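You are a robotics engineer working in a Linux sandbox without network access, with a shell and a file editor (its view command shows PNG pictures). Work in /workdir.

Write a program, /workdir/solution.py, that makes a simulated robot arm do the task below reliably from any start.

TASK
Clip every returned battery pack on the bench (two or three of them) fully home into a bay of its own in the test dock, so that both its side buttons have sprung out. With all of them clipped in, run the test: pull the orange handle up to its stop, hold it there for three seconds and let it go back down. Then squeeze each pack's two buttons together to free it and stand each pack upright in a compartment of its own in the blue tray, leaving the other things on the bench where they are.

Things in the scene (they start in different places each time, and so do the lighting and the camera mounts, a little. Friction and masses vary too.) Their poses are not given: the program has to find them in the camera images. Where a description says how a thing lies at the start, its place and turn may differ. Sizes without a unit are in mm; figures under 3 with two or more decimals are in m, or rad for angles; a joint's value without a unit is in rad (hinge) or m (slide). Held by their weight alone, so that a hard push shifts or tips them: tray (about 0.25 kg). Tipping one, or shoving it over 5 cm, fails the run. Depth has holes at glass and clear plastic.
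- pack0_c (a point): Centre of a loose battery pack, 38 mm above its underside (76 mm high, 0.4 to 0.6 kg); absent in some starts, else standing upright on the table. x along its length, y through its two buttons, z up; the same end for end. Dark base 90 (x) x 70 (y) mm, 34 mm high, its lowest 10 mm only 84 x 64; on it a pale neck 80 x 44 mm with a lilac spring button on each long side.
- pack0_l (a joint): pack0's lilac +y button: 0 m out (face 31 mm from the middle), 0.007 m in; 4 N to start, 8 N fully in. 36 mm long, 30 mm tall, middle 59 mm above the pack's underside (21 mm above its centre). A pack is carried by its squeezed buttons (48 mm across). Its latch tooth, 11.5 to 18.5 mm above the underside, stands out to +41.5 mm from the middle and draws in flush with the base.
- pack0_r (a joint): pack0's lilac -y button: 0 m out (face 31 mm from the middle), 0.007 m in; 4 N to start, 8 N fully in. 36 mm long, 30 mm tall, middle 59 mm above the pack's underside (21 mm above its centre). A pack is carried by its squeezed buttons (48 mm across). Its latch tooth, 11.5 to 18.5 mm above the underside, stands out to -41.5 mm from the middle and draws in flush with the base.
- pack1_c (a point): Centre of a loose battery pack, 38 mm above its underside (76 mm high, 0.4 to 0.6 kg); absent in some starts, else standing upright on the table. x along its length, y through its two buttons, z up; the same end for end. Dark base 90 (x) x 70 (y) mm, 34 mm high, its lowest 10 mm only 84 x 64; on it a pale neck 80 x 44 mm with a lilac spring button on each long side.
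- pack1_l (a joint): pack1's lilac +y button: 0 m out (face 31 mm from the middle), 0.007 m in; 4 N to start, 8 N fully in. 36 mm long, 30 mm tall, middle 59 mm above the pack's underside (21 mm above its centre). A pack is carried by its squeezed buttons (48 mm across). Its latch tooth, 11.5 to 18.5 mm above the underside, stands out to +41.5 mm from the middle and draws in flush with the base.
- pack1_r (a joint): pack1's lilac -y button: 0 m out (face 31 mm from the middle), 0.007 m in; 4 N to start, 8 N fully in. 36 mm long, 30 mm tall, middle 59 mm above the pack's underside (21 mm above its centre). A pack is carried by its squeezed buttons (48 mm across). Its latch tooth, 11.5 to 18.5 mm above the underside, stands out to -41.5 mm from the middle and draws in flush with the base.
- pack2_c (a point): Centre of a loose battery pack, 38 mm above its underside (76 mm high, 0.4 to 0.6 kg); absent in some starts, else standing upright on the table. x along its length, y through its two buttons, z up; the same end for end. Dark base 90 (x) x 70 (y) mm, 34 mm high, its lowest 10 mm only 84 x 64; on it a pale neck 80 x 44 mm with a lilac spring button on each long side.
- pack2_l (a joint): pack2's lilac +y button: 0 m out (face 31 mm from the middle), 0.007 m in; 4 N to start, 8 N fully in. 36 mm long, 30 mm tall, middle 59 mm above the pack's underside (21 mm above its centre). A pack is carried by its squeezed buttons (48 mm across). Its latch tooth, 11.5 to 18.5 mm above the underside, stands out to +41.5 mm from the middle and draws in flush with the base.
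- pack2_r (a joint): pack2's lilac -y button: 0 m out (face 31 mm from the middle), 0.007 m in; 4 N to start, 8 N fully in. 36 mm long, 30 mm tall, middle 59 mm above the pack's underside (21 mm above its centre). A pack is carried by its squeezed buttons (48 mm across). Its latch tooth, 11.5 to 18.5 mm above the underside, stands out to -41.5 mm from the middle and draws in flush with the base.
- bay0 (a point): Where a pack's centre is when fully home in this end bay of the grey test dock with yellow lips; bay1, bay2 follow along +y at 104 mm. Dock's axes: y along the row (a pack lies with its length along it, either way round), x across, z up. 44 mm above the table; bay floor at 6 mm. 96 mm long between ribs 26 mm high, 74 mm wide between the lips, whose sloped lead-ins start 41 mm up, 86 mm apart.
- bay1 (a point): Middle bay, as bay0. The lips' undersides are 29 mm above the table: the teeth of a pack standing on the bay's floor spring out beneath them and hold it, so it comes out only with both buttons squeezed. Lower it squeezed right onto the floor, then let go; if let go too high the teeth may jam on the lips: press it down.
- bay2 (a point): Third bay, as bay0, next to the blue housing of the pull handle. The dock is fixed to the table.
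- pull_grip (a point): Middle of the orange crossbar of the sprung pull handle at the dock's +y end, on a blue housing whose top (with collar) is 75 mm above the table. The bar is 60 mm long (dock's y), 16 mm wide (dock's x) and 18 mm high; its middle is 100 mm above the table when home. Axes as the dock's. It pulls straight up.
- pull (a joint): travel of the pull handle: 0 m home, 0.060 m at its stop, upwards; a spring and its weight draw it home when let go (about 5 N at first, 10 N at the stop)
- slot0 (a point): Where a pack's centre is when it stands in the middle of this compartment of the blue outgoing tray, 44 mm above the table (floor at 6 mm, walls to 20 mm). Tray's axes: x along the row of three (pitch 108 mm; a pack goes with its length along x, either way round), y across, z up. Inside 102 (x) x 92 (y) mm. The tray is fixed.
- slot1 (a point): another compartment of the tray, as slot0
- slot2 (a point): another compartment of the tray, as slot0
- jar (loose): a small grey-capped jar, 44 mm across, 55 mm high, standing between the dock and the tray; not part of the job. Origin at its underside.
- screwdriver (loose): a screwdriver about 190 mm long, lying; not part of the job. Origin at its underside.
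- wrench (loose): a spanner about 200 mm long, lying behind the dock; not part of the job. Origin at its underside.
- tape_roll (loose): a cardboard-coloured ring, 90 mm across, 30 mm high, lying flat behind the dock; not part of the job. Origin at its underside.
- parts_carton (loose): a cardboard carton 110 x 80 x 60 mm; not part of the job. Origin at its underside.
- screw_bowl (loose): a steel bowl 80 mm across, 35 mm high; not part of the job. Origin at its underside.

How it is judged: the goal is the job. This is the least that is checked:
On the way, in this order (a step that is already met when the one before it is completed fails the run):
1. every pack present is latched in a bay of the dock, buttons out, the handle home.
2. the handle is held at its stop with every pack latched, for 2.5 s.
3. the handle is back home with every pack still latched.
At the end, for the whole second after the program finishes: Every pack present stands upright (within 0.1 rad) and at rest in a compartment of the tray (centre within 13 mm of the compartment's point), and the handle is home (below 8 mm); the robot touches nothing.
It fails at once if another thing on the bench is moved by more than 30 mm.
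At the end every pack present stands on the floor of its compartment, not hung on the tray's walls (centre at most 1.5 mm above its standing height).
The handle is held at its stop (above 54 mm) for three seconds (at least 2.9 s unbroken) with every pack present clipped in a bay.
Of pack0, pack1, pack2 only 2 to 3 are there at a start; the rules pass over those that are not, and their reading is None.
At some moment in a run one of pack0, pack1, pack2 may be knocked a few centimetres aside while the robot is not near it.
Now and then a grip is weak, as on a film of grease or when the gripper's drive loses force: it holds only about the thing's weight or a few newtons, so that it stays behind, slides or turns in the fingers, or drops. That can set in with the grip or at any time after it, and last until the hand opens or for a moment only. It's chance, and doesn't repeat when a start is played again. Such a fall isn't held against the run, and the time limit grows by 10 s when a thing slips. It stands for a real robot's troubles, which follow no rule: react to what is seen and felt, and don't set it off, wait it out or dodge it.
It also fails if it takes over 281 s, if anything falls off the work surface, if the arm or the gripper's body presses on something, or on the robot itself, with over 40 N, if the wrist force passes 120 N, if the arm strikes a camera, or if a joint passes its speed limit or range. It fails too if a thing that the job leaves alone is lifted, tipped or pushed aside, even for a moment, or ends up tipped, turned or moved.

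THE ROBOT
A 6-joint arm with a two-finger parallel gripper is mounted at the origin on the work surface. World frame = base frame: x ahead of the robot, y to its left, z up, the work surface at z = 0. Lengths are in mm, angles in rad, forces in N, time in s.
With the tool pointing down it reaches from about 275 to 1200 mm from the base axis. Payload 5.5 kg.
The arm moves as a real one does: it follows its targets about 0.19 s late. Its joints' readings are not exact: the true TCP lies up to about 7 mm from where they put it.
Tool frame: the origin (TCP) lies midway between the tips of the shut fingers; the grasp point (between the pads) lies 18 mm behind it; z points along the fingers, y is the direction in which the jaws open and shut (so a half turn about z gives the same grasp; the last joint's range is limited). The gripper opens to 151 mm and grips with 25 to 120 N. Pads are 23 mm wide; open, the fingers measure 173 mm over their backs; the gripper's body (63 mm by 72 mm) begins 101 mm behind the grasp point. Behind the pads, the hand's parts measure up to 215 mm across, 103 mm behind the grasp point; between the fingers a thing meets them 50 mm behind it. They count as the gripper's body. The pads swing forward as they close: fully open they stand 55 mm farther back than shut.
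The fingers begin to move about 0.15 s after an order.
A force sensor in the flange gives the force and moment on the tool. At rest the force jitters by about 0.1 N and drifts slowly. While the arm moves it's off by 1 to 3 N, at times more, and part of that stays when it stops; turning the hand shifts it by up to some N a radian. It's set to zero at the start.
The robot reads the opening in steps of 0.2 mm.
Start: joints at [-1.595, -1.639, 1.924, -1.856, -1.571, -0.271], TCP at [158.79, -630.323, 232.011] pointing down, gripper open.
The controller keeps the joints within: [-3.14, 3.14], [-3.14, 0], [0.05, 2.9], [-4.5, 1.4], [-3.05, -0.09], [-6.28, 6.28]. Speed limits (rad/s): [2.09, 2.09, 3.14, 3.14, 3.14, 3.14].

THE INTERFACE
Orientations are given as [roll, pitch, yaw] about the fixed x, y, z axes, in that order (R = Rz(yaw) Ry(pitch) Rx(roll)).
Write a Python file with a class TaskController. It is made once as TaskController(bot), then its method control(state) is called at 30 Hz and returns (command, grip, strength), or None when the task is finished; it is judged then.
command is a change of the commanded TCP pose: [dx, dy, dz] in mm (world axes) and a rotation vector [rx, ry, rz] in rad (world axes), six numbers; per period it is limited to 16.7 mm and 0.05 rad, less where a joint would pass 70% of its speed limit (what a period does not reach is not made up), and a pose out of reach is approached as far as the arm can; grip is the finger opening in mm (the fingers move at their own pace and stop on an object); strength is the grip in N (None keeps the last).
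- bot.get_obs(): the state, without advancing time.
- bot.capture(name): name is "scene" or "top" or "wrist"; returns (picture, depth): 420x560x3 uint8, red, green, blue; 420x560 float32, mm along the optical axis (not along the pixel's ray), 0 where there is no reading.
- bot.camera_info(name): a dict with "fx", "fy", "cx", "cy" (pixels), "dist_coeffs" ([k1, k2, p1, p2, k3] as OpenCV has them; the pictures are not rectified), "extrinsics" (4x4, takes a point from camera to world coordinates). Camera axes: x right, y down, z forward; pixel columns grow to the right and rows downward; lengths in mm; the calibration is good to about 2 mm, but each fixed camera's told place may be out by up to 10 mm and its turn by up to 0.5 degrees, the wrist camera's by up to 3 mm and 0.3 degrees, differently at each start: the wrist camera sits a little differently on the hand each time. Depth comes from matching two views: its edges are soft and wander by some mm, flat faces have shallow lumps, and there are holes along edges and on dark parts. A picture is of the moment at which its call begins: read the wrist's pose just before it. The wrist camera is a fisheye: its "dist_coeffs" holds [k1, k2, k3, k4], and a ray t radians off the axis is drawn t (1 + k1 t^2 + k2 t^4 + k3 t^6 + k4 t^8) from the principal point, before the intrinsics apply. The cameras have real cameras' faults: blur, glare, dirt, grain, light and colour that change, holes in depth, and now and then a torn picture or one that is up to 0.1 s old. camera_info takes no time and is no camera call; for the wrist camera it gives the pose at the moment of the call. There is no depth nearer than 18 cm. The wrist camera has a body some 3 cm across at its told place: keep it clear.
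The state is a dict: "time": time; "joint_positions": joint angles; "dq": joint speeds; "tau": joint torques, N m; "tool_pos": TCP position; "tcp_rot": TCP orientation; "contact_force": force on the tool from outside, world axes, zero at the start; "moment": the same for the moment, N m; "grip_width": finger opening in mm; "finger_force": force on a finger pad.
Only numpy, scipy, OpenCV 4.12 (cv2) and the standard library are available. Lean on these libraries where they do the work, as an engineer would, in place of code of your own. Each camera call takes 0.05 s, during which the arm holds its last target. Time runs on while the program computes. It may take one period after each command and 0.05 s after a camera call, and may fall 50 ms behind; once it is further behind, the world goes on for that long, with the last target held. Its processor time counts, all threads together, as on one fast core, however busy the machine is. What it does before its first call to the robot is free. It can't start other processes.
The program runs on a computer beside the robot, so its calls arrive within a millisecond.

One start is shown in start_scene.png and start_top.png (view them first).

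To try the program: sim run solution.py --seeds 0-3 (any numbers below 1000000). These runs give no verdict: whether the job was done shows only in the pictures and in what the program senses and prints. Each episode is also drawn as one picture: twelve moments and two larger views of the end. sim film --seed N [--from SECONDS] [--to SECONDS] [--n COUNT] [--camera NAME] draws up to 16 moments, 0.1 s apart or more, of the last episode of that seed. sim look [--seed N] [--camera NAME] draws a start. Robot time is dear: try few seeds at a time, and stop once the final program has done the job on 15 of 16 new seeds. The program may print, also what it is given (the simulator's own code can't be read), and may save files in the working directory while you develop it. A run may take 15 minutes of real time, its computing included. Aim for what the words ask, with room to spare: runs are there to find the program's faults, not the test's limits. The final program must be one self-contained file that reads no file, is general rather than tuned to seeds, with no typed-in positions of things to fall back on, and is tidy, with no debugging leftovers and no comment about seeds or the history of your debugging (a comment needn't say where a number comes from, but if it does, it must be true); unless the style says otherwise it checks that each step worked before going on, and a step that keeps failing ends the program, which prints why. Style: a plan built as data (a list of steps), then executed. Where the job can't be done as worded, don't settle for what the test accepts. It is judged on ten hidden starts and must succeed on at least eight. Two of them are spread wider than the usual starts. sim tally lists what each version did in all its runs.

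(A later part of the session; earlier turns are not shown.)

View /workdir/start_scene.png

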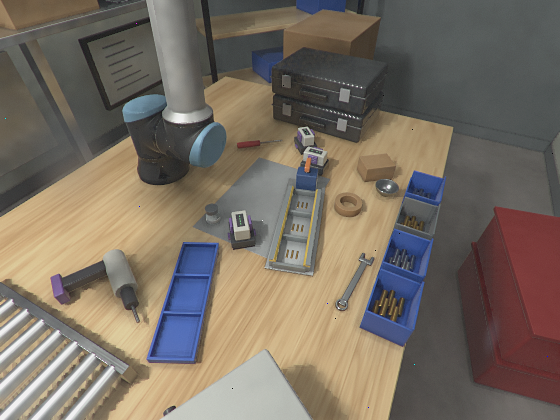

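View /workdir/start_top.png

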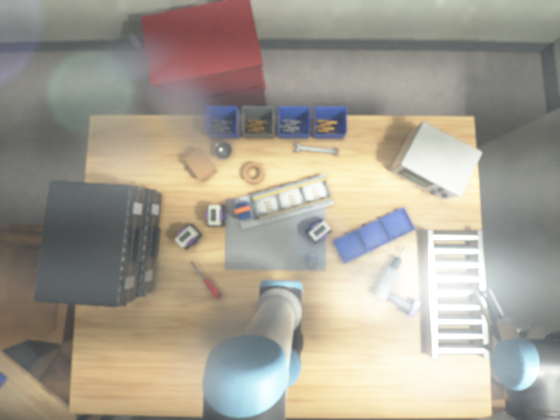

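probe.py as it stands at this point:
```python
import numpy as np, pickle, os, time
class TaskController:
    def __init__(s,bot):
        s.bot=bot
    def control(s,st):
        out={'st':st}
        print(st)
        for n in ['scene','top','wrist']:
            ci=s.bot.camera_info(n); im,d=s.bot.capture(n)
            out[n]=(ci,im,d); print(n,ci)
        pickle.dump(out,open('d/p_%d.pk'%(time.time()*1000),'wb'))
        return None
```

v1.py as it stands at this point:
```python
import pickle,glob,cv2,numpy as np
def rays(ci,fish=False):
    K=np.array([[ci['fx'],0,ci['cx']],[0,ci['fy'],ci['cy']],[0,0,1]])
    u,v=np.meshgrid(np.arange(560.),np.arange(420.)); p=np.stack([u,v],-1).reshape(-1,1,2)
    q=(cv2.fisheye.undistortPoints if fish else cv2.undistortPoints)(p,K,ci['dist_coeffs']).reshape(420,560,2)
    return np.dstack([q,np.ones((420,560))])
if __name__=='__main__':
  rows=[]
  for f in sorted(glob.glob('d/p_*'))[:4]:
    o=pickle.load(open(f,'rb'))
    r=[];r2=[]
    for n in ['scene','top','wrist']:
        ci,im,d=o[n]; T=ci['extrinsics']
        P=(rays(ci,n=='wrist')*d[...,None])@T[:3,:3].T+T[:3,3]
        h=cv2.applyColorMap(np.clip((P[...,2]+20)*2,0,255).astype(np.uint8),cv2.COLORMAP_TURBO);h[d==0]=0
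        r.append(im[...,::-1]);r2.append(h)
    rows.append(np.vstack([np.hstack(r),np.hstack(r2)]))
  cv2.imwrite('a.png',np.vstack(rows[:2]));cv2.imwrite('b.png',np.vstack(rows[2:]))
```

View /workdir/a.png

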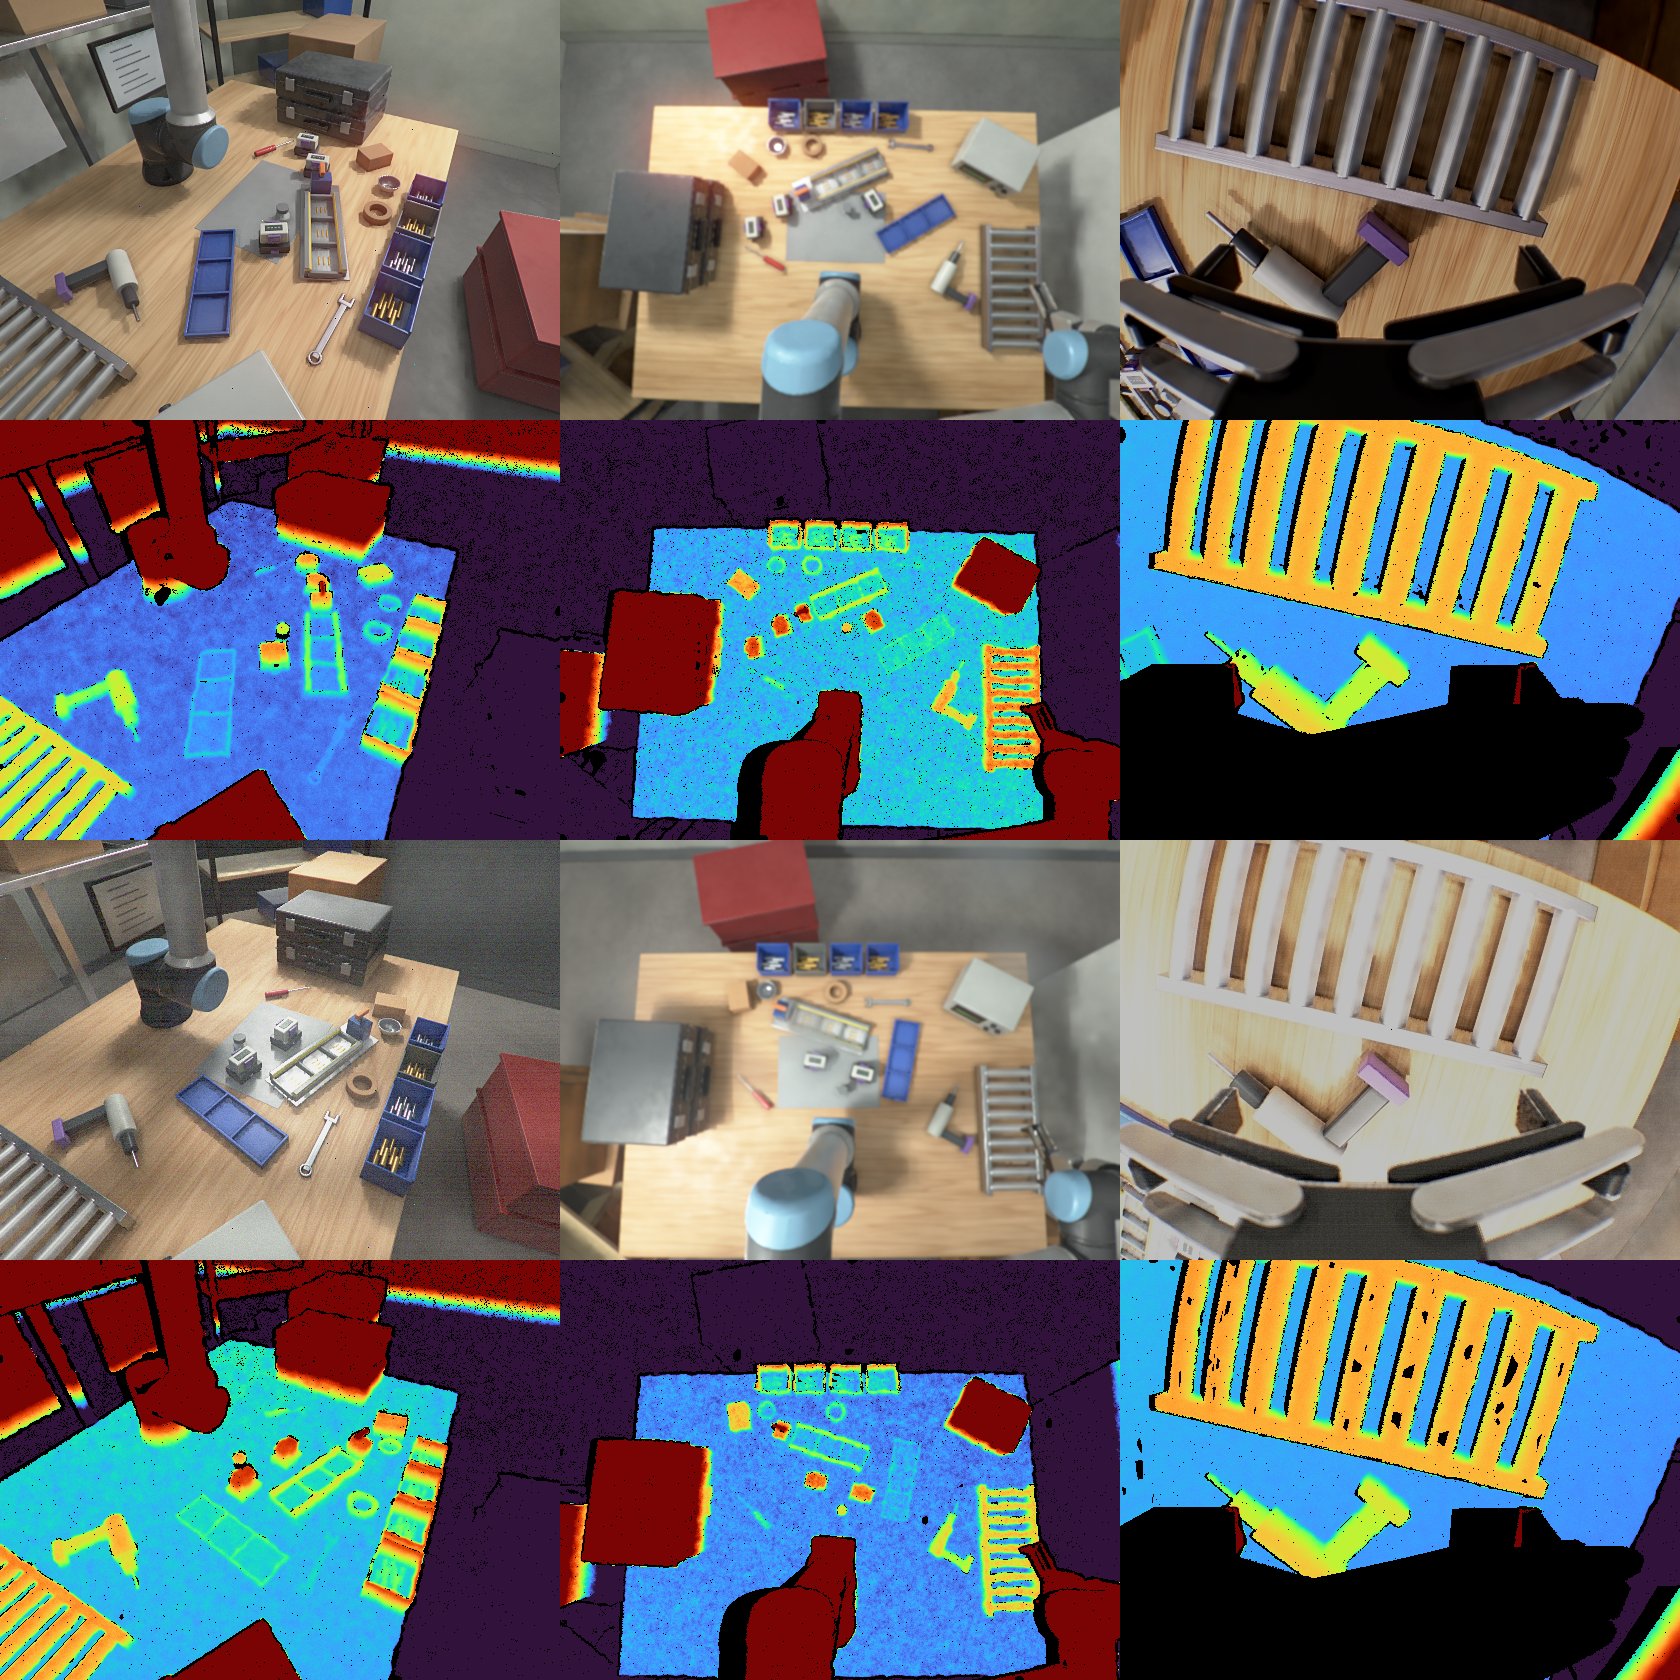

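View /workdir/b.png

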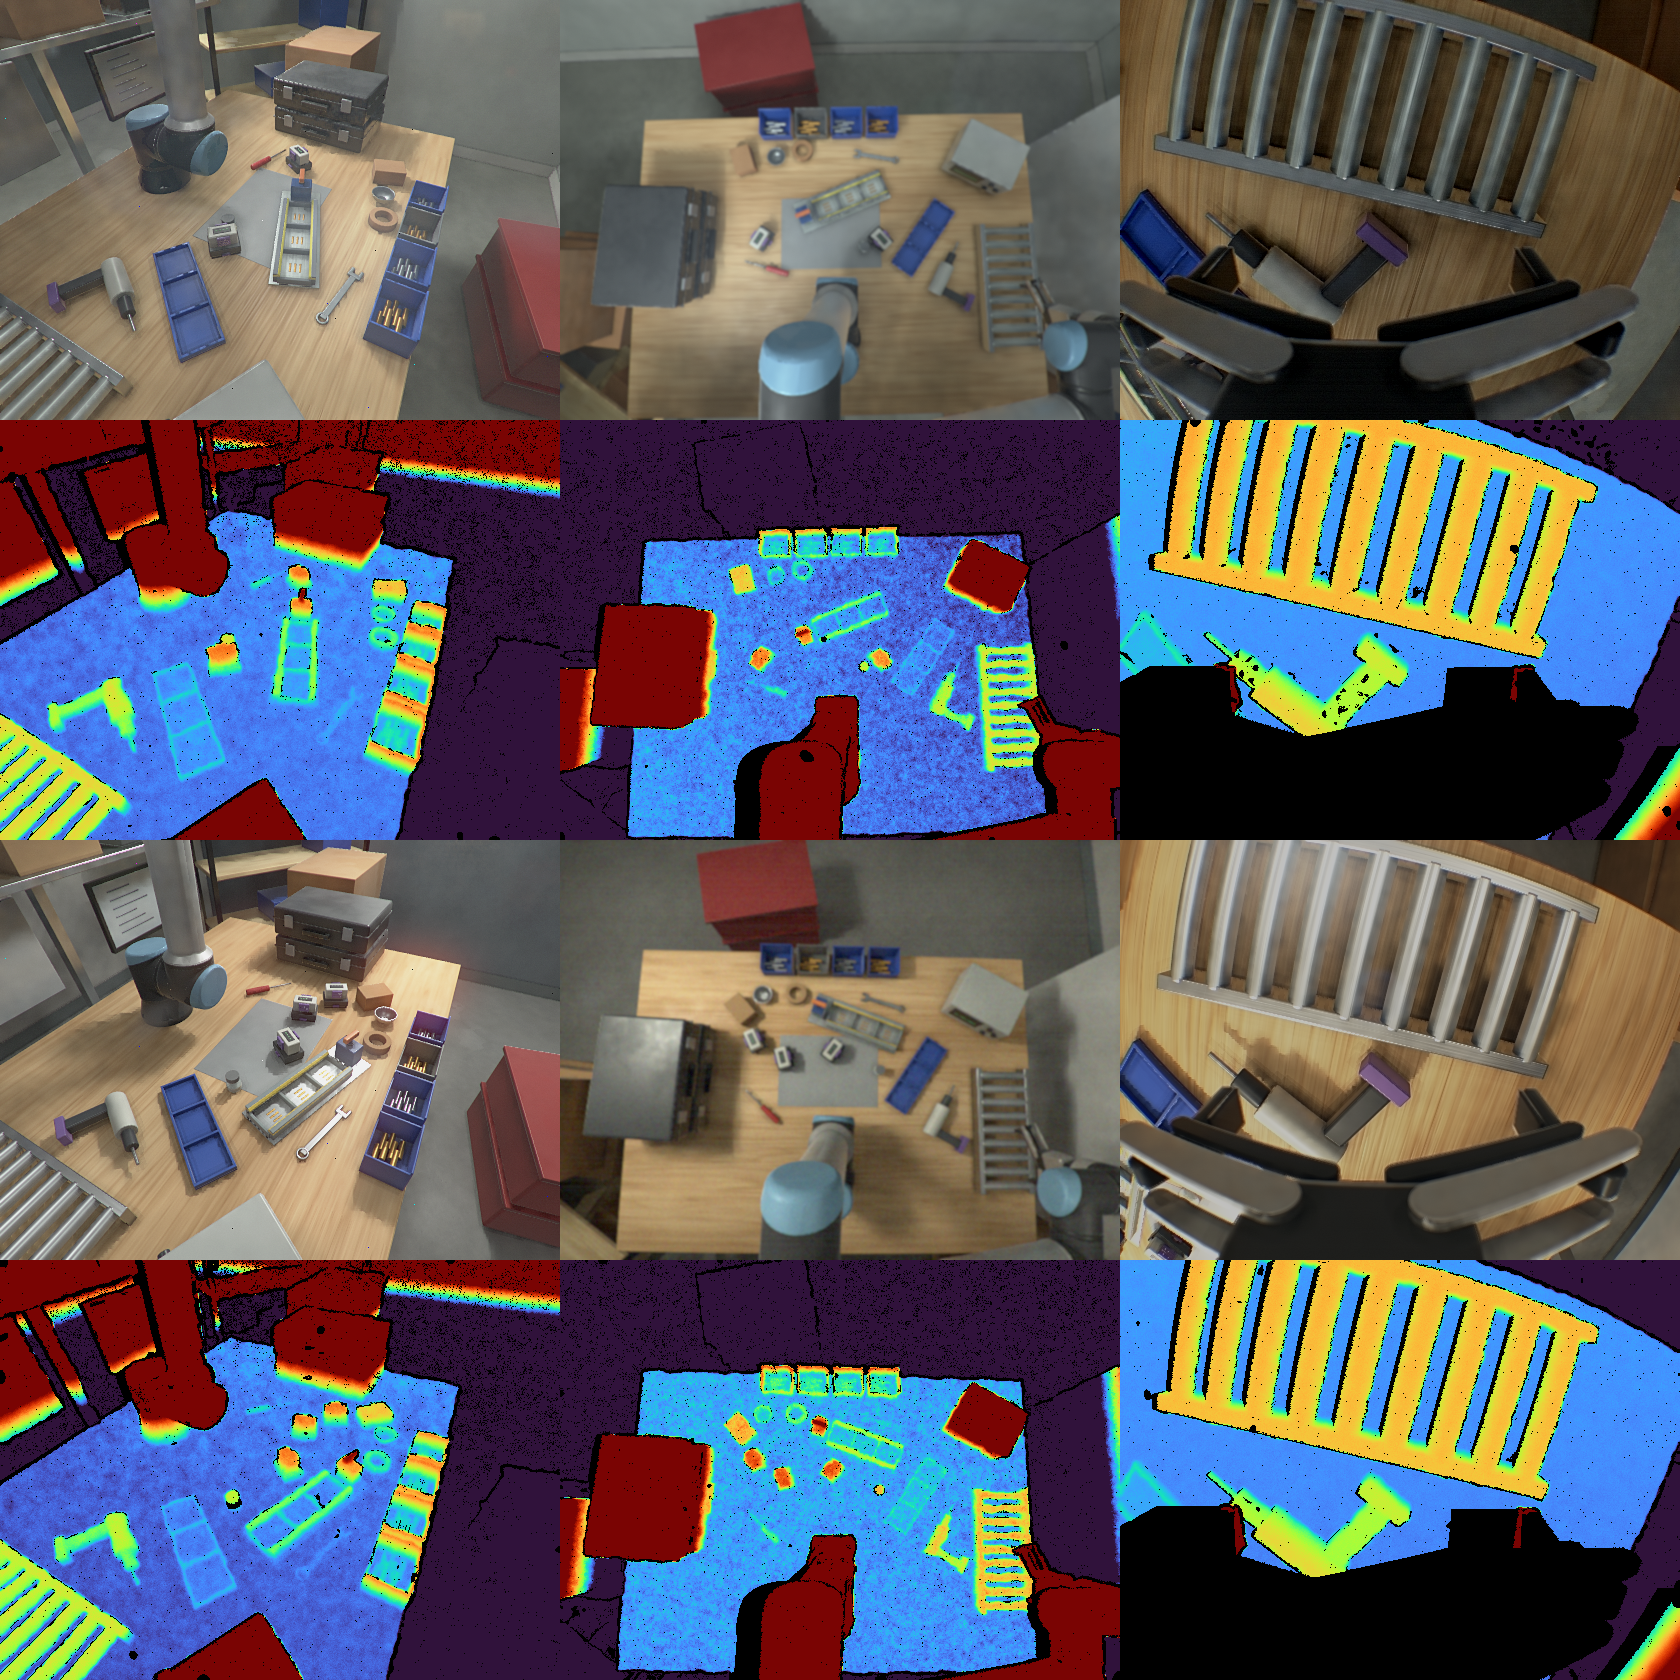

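```bash
cd /workdir; rm d/*; cat > probe.py <<'E'
import numpy as np, pickle, os, time
from scipy.spatial.transform import Rotation as Ro
def down(y): return Ro.from_euler('xyz',[np.pi,0,y])
class TaskController:
    def __init__(s,bot):
        s.bot=bot; s.g=s.run(); s.grip=151; s.shots=[]; s.log=[]
    def control(s,st):
        s.st=st
        s.log.append(st)
        try: c=next(s.g)
        except StopIteration: return None
        return c,s.grip,60
    def move(s,p,R,T):
        p=np.array(p,float);dp=p-s.p; dr=(R*s.R.inv()).as_rotvec(); n=int(T*30)
        t=np.linspace(0,1,n+1); w=np.diff(t**3*(10-15*t+6*t*t))
        for k in w: yield np.r_[dp*k,dr*k]
        s.p=p;s.R=R
        for i in range(20):
            if i%4==0: print(i,np.round(s.st['tool_pos']-p,2),np.round(s.st['contact_force'],2))
            yield np.zeros(6)
    def shot(s,n):
        st=s.bot.get_obs();ci=s.bot.camera_info(n); im,d=s.bot.capture(n); s.shots.append((n,st,ci,im,d))
    def run(s):
        s.p=s.st['tool_pos'].copy(); s.R=Ro.from_euler('xyz',s.st['tcp_rot'])
        s.shot('top');s.shot('scene')
        s.grip=80
        yield from s.move([480,-300,380],down(0),2.2); s.shot('wrist')
        yield from s.move([480,200,380],down(0),2.2); s.shot('wrist')
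        s.grip=0
        yield from s.move([650,0,380],down(0),1.5); s.shot('wrist')
        s.grip=48
        yield from s.move([550,0,180],down(0),1.5); s.shot('wrist');s.shot('wrist')
        pickle.dump((s.shots,s.log),open('d/p_%d.pk'%(time.time()*1000),'wb'))
E
sim run probe.py --seeds 0-3 | head -40; cat > v2.py <<'E'
from v1 import *
import sys
def show(sh):
    n,st,ci,im,d=sh; T=ci['extrinsics']
    P=(rays(ci,n=='wrist')*d[...,None])@T[:3,:3].T+T[:3,3]
    h=cv2.applyColorMap(np.clip((P[...,2]+20)*2,0,255).astype(np.uint8),cv2.COLORMAP_TURBO);h[d==0]=0
    return np.vstack([im[...,::-1],h])
if __name__=='__main__':
  rows=[]
  for f in sorted(glob.glob('d/p_*'))[:2]:
    S,log=pickle.load(open(f,'rb'))
    rows.append(np.hstack([show(s) for s in S[2:6]]))
  cv2.imwrite('a.png',np.vstack(rows))
E
python3 v2.py
```

View /workdir/a.png

```text
seed 0: ran (11.72 s)
  peaks (forces smoothed over 0.04 s; joint_speed as a share of its limit): {'wrist_N': 1.15, 'joint_speed': 0.4}
  printed:
    0 [-3.14 -3.42 -1.41] [-9.84 -3.94  0.24]
    4 [-0.82 -0.94 -0.36] [-10.07  -4.94  -0.23]
    8 [-0.21 -0.24 -0.09] [-9.84 -5.32 -0.13]
    12 [-0.04 -0.06 -0.02] [-9.83 -4.94 -0.37]
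    16 [-0.01 -0.02  0.  ] [-9.82 -5.22 -0.2 ]
    0 [ 0.09 -5.07  0.05] [-9.58 -5.04  0.16]
    4 [ 0.02 -1.37  0.  ] [-9.8  -4.53  0.21]
    8 [ 0.   -0.35  0.  ] [-9.92 -5.16 -0.13]
    12 [ 0.01 -0.09  0.01] [-10.06  -5.15   0.1 ]
    16 [ 0.01 -0.03  0.  ] [-9.88 -5.36 -0.42]
    0 [-4.61  5.55 -0.04] [-9.45 -5.43 -0.14]
    4 [-1.25  1.48 -0.09] [-9.67 -4.89 -0.11]
    8 [-0.31  0.37 -0.04] [-9.93 -4.74 -0.17]
    12 [-0.07  0.09 -0.01] [-10.01  -4.63   0.  ]
    16 [-0.02  0.01 -0.  ] [-9.9  -4.7  -0.33]
    0 [2.67 0.02 5.38] [-9.99 -5.81 -0.21]
    4 [0.65 0.03 1.4 ] [-10.09  -5.23  -0.31]
    8 [0.15 0.01 0.36] [-9.91 -5.02  0.27]
    12 [0.04 0.   0.09] [-10.05  -5.27   0.13]
    16 [ 0.02 -0.01  0.03] [-9.79 -5.15  0.15]
seed 1: ran (11.72 s)
  peaks (forces smoothed over 0.04 s; joint_speed as a share of its limit): {'wrist_N': 1.15, 'joint_speed': 0.4}
  printed:
    0 [-3.15 -3.41 -1.42] [2.87 7.93 0.07]
    4 [-0.83 -0.94 -0.36] [ 1.67  7.29 -0.06]
    8 [-0.21 -0.23 -0.1 ] [ 1.63  7.45 -0.4 ]
    12 [-0.05 -0.06 -0.02] [ 1.62  7.44 -0.07]
    16 [-0.01 -0.01 -0.01] [ 1.75  7.58 -0.45]
    0 [ 0.07 -5.06  0.05] [ 2.12  8.25 -0.06]
    4 [ 0.01 -1.37  0.  ] [ 1.97  7.14 -0.1 ]
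    8 [ 0.   -0.34 -0.01] [ 1.9   7.39 -0.02]
    12 [-0.   -0.08 -0.  ] [1.87 7.12 0.15]
    16 [-0.   -0.02 -0.  ] [1.96 7.26 0.05]
    0 [-4.61  5.56 -0.05] [2.63 6.96 0.13]
    4 [-1.26  1.49 -0.1 ] [ 1.73  7.15 -0.07]
    8 [-0.31  0.37 -0.04] [ 2.28  7.16 -0.01]
    12 [-0.07  0.09 -0.01] [2.06 7.39 0.11]
```

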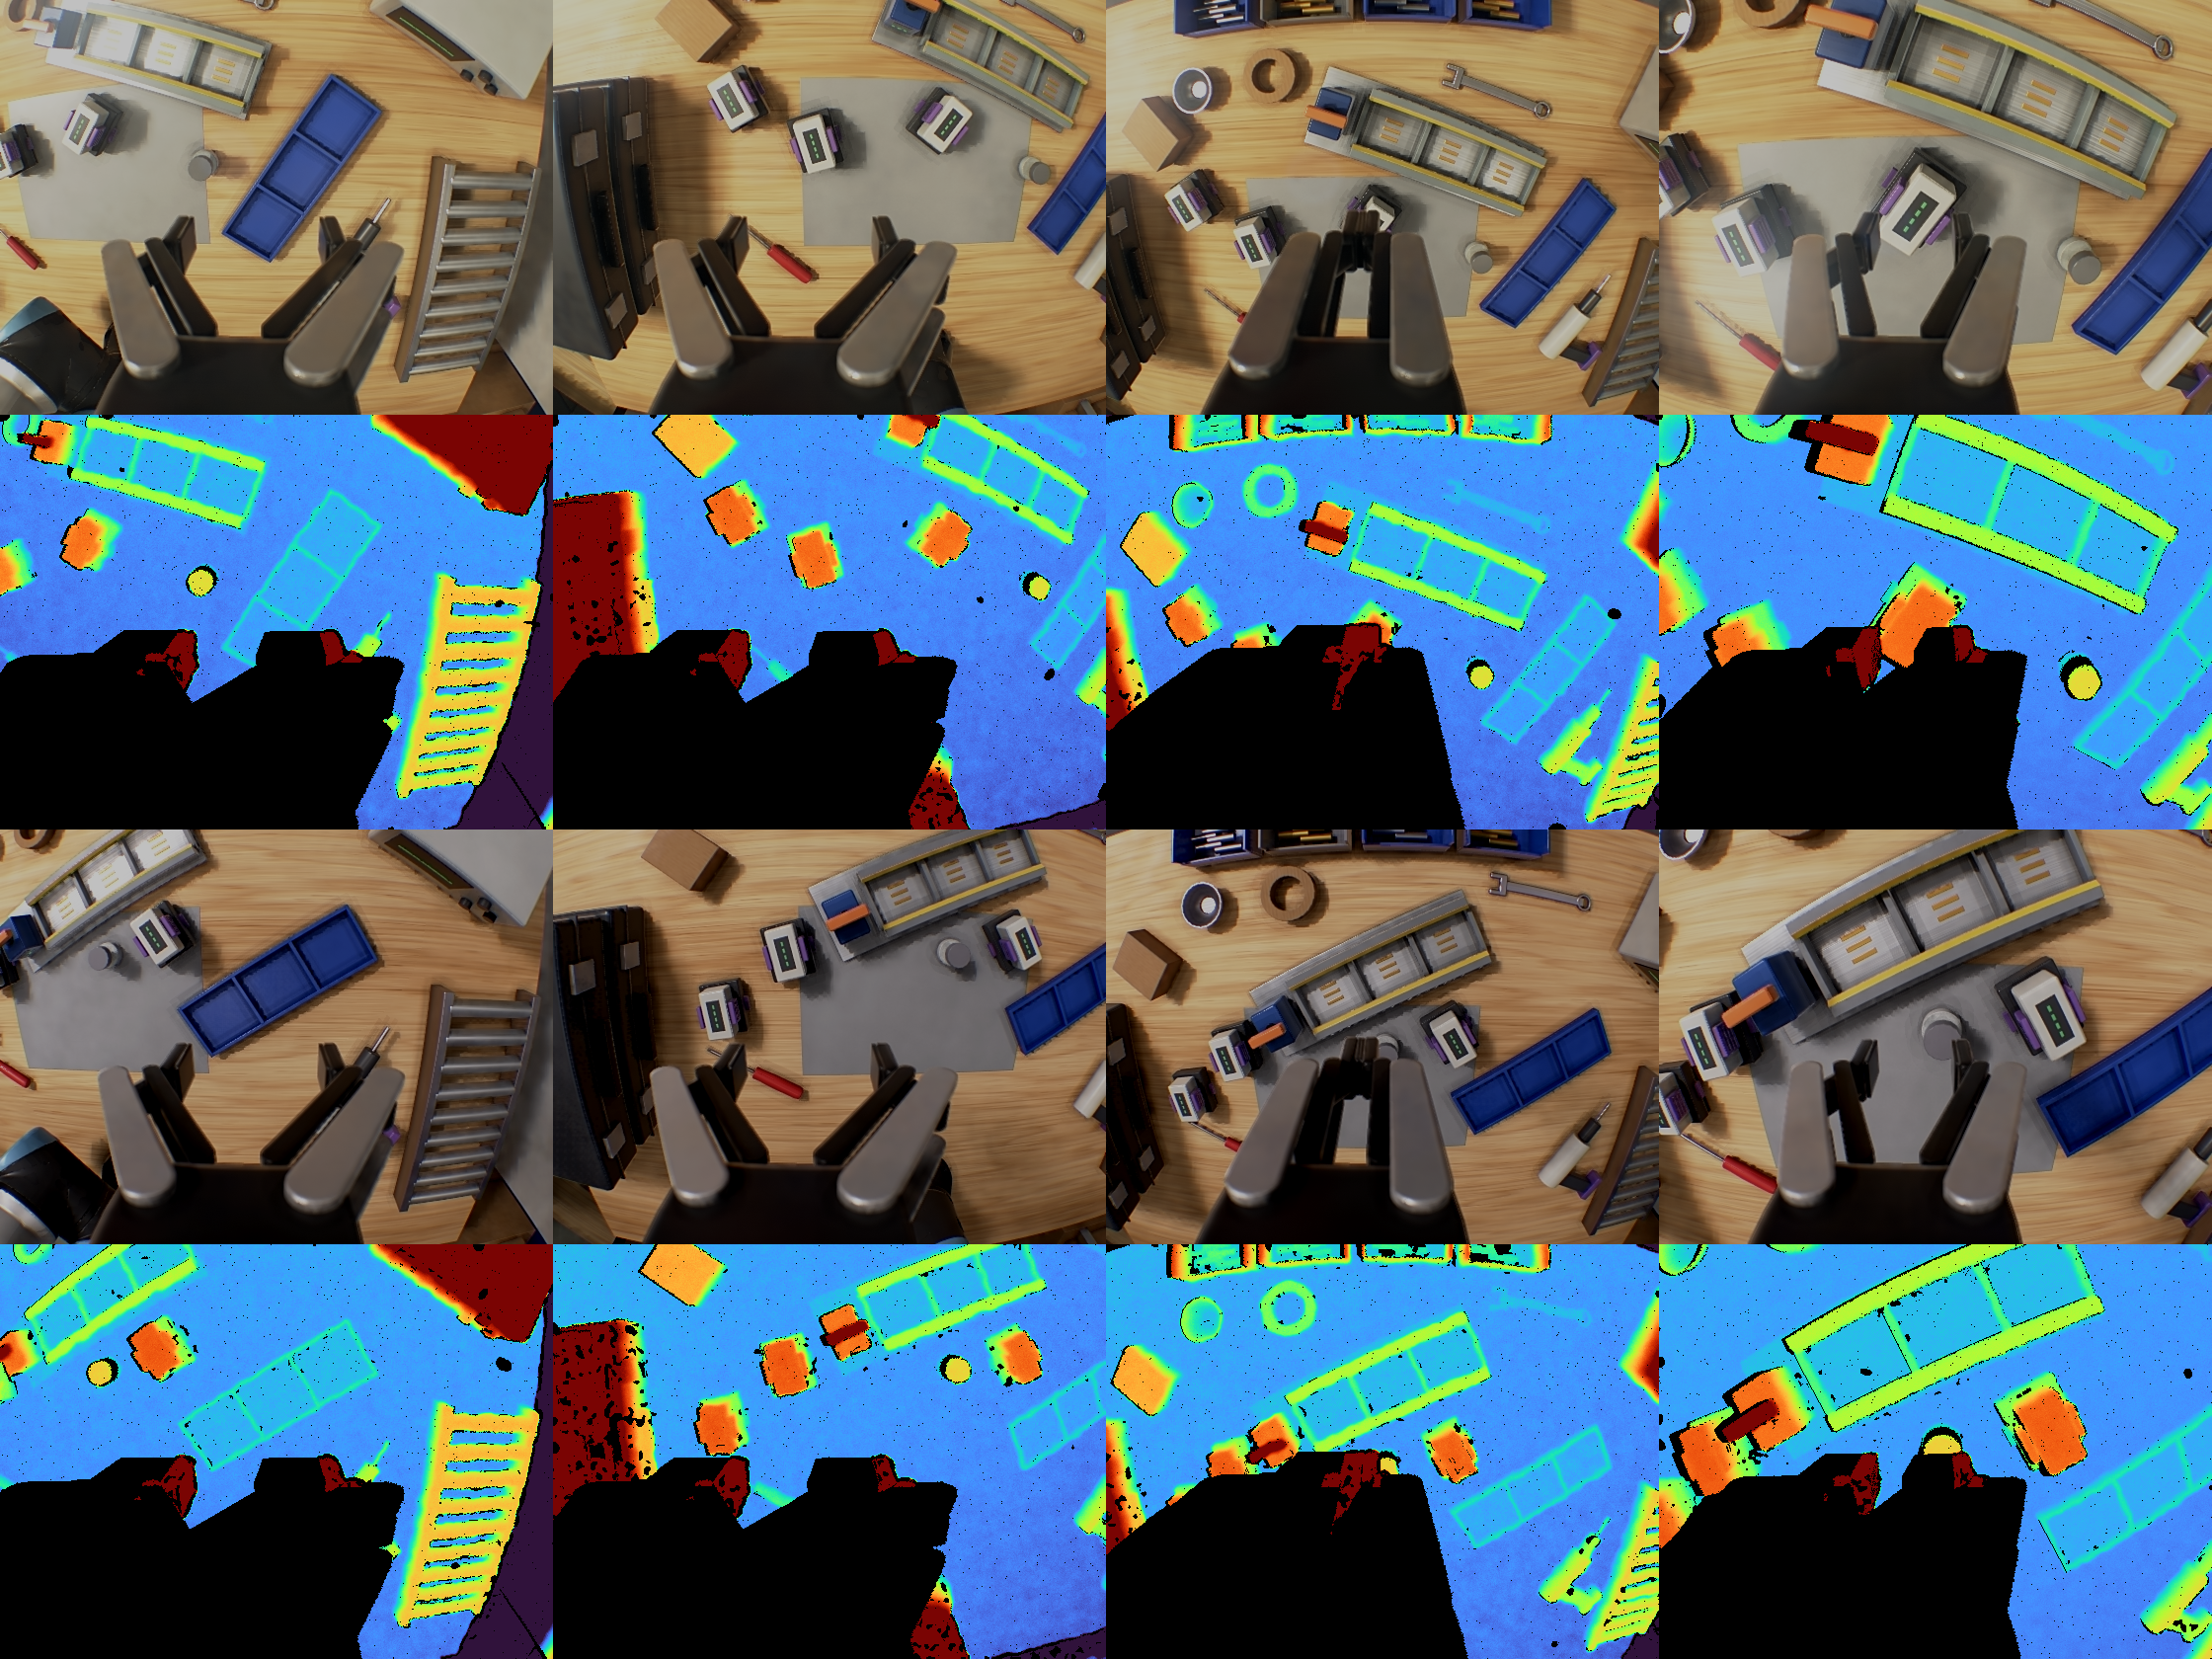

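```bash
cd /workdir; cat > v3.py <<'E'
from v1 import *
def cloud(sh):
    n,st,ci,im,d=sh; T=ci['extrinsics']
    P=(rays(ci,n=='wrist')*d[...,None])@T[:3,:3].T+T[:3,3]
    m=d>0
    return P[m],im[m]
def level(P):
    q=P[(abs(P[:,2])<20)&(P[:,0]<850)][::7]; A=np.c_[q[:,:2]-q[:,:2].mean(0),np.ones(len(q))]
    c=np.array([0,0,np.median(q[:,2])])
    for t in (6,4,2.5,2):
        m=abs(q[:,2]-A@c)<t; c=np.linalg.lstsq(A[m],q[m,2],rcond=None)[0]
    print(c.round(4),(q[:,2]-A@c)[m].std().round(2))
    P=P.copy();P[:,2]-=(P[:,:2]-q[:,:2].mean(0))@c[:2]+c[2];return P
if __name__=='__main__':
  rows=[]
  for f in sorted(glob.glob('d/p_*')):
    S,log=pickle.load(open(f,'rb'));print(f)
    H=np.zeros((800,1400,3),np.uint8);C=H.copy()
    for s in S[:6]:
        P,c=cloud(s);P=level(P)
        if s[0]!='wrist':continue
        m=(P[:,2]<170)&(P[:,2]>-10);P=P[m];c=c[m];o=np.argsort(P[:,2]);P=P[o];c=c[o]
        i=(1000-P[:,0]).astype(int);j=(700-P[:,1]).astype(int);m=(i>=0)&(i<799)&(j>=0)&(j<1399)
        col=cv2.applyColorMap(np.clip((P[:,2]+10)*2,0,255).astype(np.uint8),cv2.COLORMAP_TURBO)[:,0]
        for a in (0,1):
          for b in (0,1):
            H[i[m]+a,j[m]+b]=col[m];C[i[m]+a,j[m]+b]=c[m][:,::-1]
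    rows.append(H)
  cv2.imwrite('a.png',np.vstack([np.hstack(rows[:2]),np.hstack(rows[2:4])]))
  S,log=pickle.load(open(sorted(glob.glob('d/p_*'))[0],'rb'))
  cv2.imwrite('b.png',cv2.resize(S[5][3][...,::-1],None,fx=3,fy=3,interpolation=cv2.INTER_CUBIC))
  print([(round(l['time'],2),l['grip_width']) for l in log[:60:2]])
E
python3 v3.py
```

View /workdir/a.png

View /workdir/b.png

```text
d/p_1799217440765.pk
[3.4000e-03 1.0000e-03 6.4114e+00] 1.13
[ 7.0000e-04  7.6000e-03 -4.0234e+00] 1.08
[ 0.01   -0.0054  2.7491] 0.97
[0.0088 0.0025 1.8293] 0.99
[ 0.01   -0.      2.4936] 0.98
[ 1.0000e-02 -4.0000e-04  3.2146e+00] 0.87
d/p_1799217440853.pk
[-6.00000e-04 -4.00000e-03  1.25092e+01] 1.12
[ 2.400e-03 -2.000e-03 -2.442e+00] 1.1
[ 8.4000e-03 -5.0000e-04  5.8077e+00] 0.99
[0.0069 0.0077 3.9674] 0.99
[8.1000e-03 4.8000e-03 4.9128e+00] 0.99
[8.3000e-03 4.6000e-03 5.2011e+00] 0.86
d/p_1799217440899.pk
[-1.0000e-03  1.4000e-03  3.2671e+00] 1.13
[-5.0000e-03  5.0000e-03  1.3899e+01] 1.09
[8.9000e-03 1.4000e-03 7.6218e+00] 0.98
[0.008  0.0091 5.702 ] 0.99
[0.0085 0.0069 6.475 ] 0.99
[0.0092 0.0065 6.1347] 0.86
d/p_1799217441110.pk
[-3.000e-04  4.900e-03 -5.335e-01] 1.14
[ 0.0019  0.0044 -0.0202] 1.1
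[ 8.5000e-03 -1.7000e-03  4.2528e+00] 0.98
[0.0074 0.0064 2.7671] 0.99
[0.0087 0.0038 3.5728] 0.98
[8.7000e-03 3.4000e-03 4.1613e+00] 0.86
[(0.0, 150.75), (0.17, 150.75), (0.23, 150.75), (0.3, 146.328), (0.37, 138.69), (0.43, 129.44400000000002), (0.5, 118.79100000000001), (0.57, 106.53), (0.63, 93.063), (0.7, 81.003), (0.77, 79.998), (0.83, 79.998), (0.9, 79.998), (0.97, 79.998), (1.03, 79.998), (1.1, 79.998), (1.17, 79.998), (1.23, 79.998), (1.3, 79.998), (1.37, 79.998), (1.43, 79.998), (1.5, 79.998), (1.57, 79.998), (1.63, 79.998), (1.7, 79.998), (1.77, 79.998), (1.83, 79.998), (1.9, 79.998), (1.97, 79.998), (2.03, 79.998)]
```

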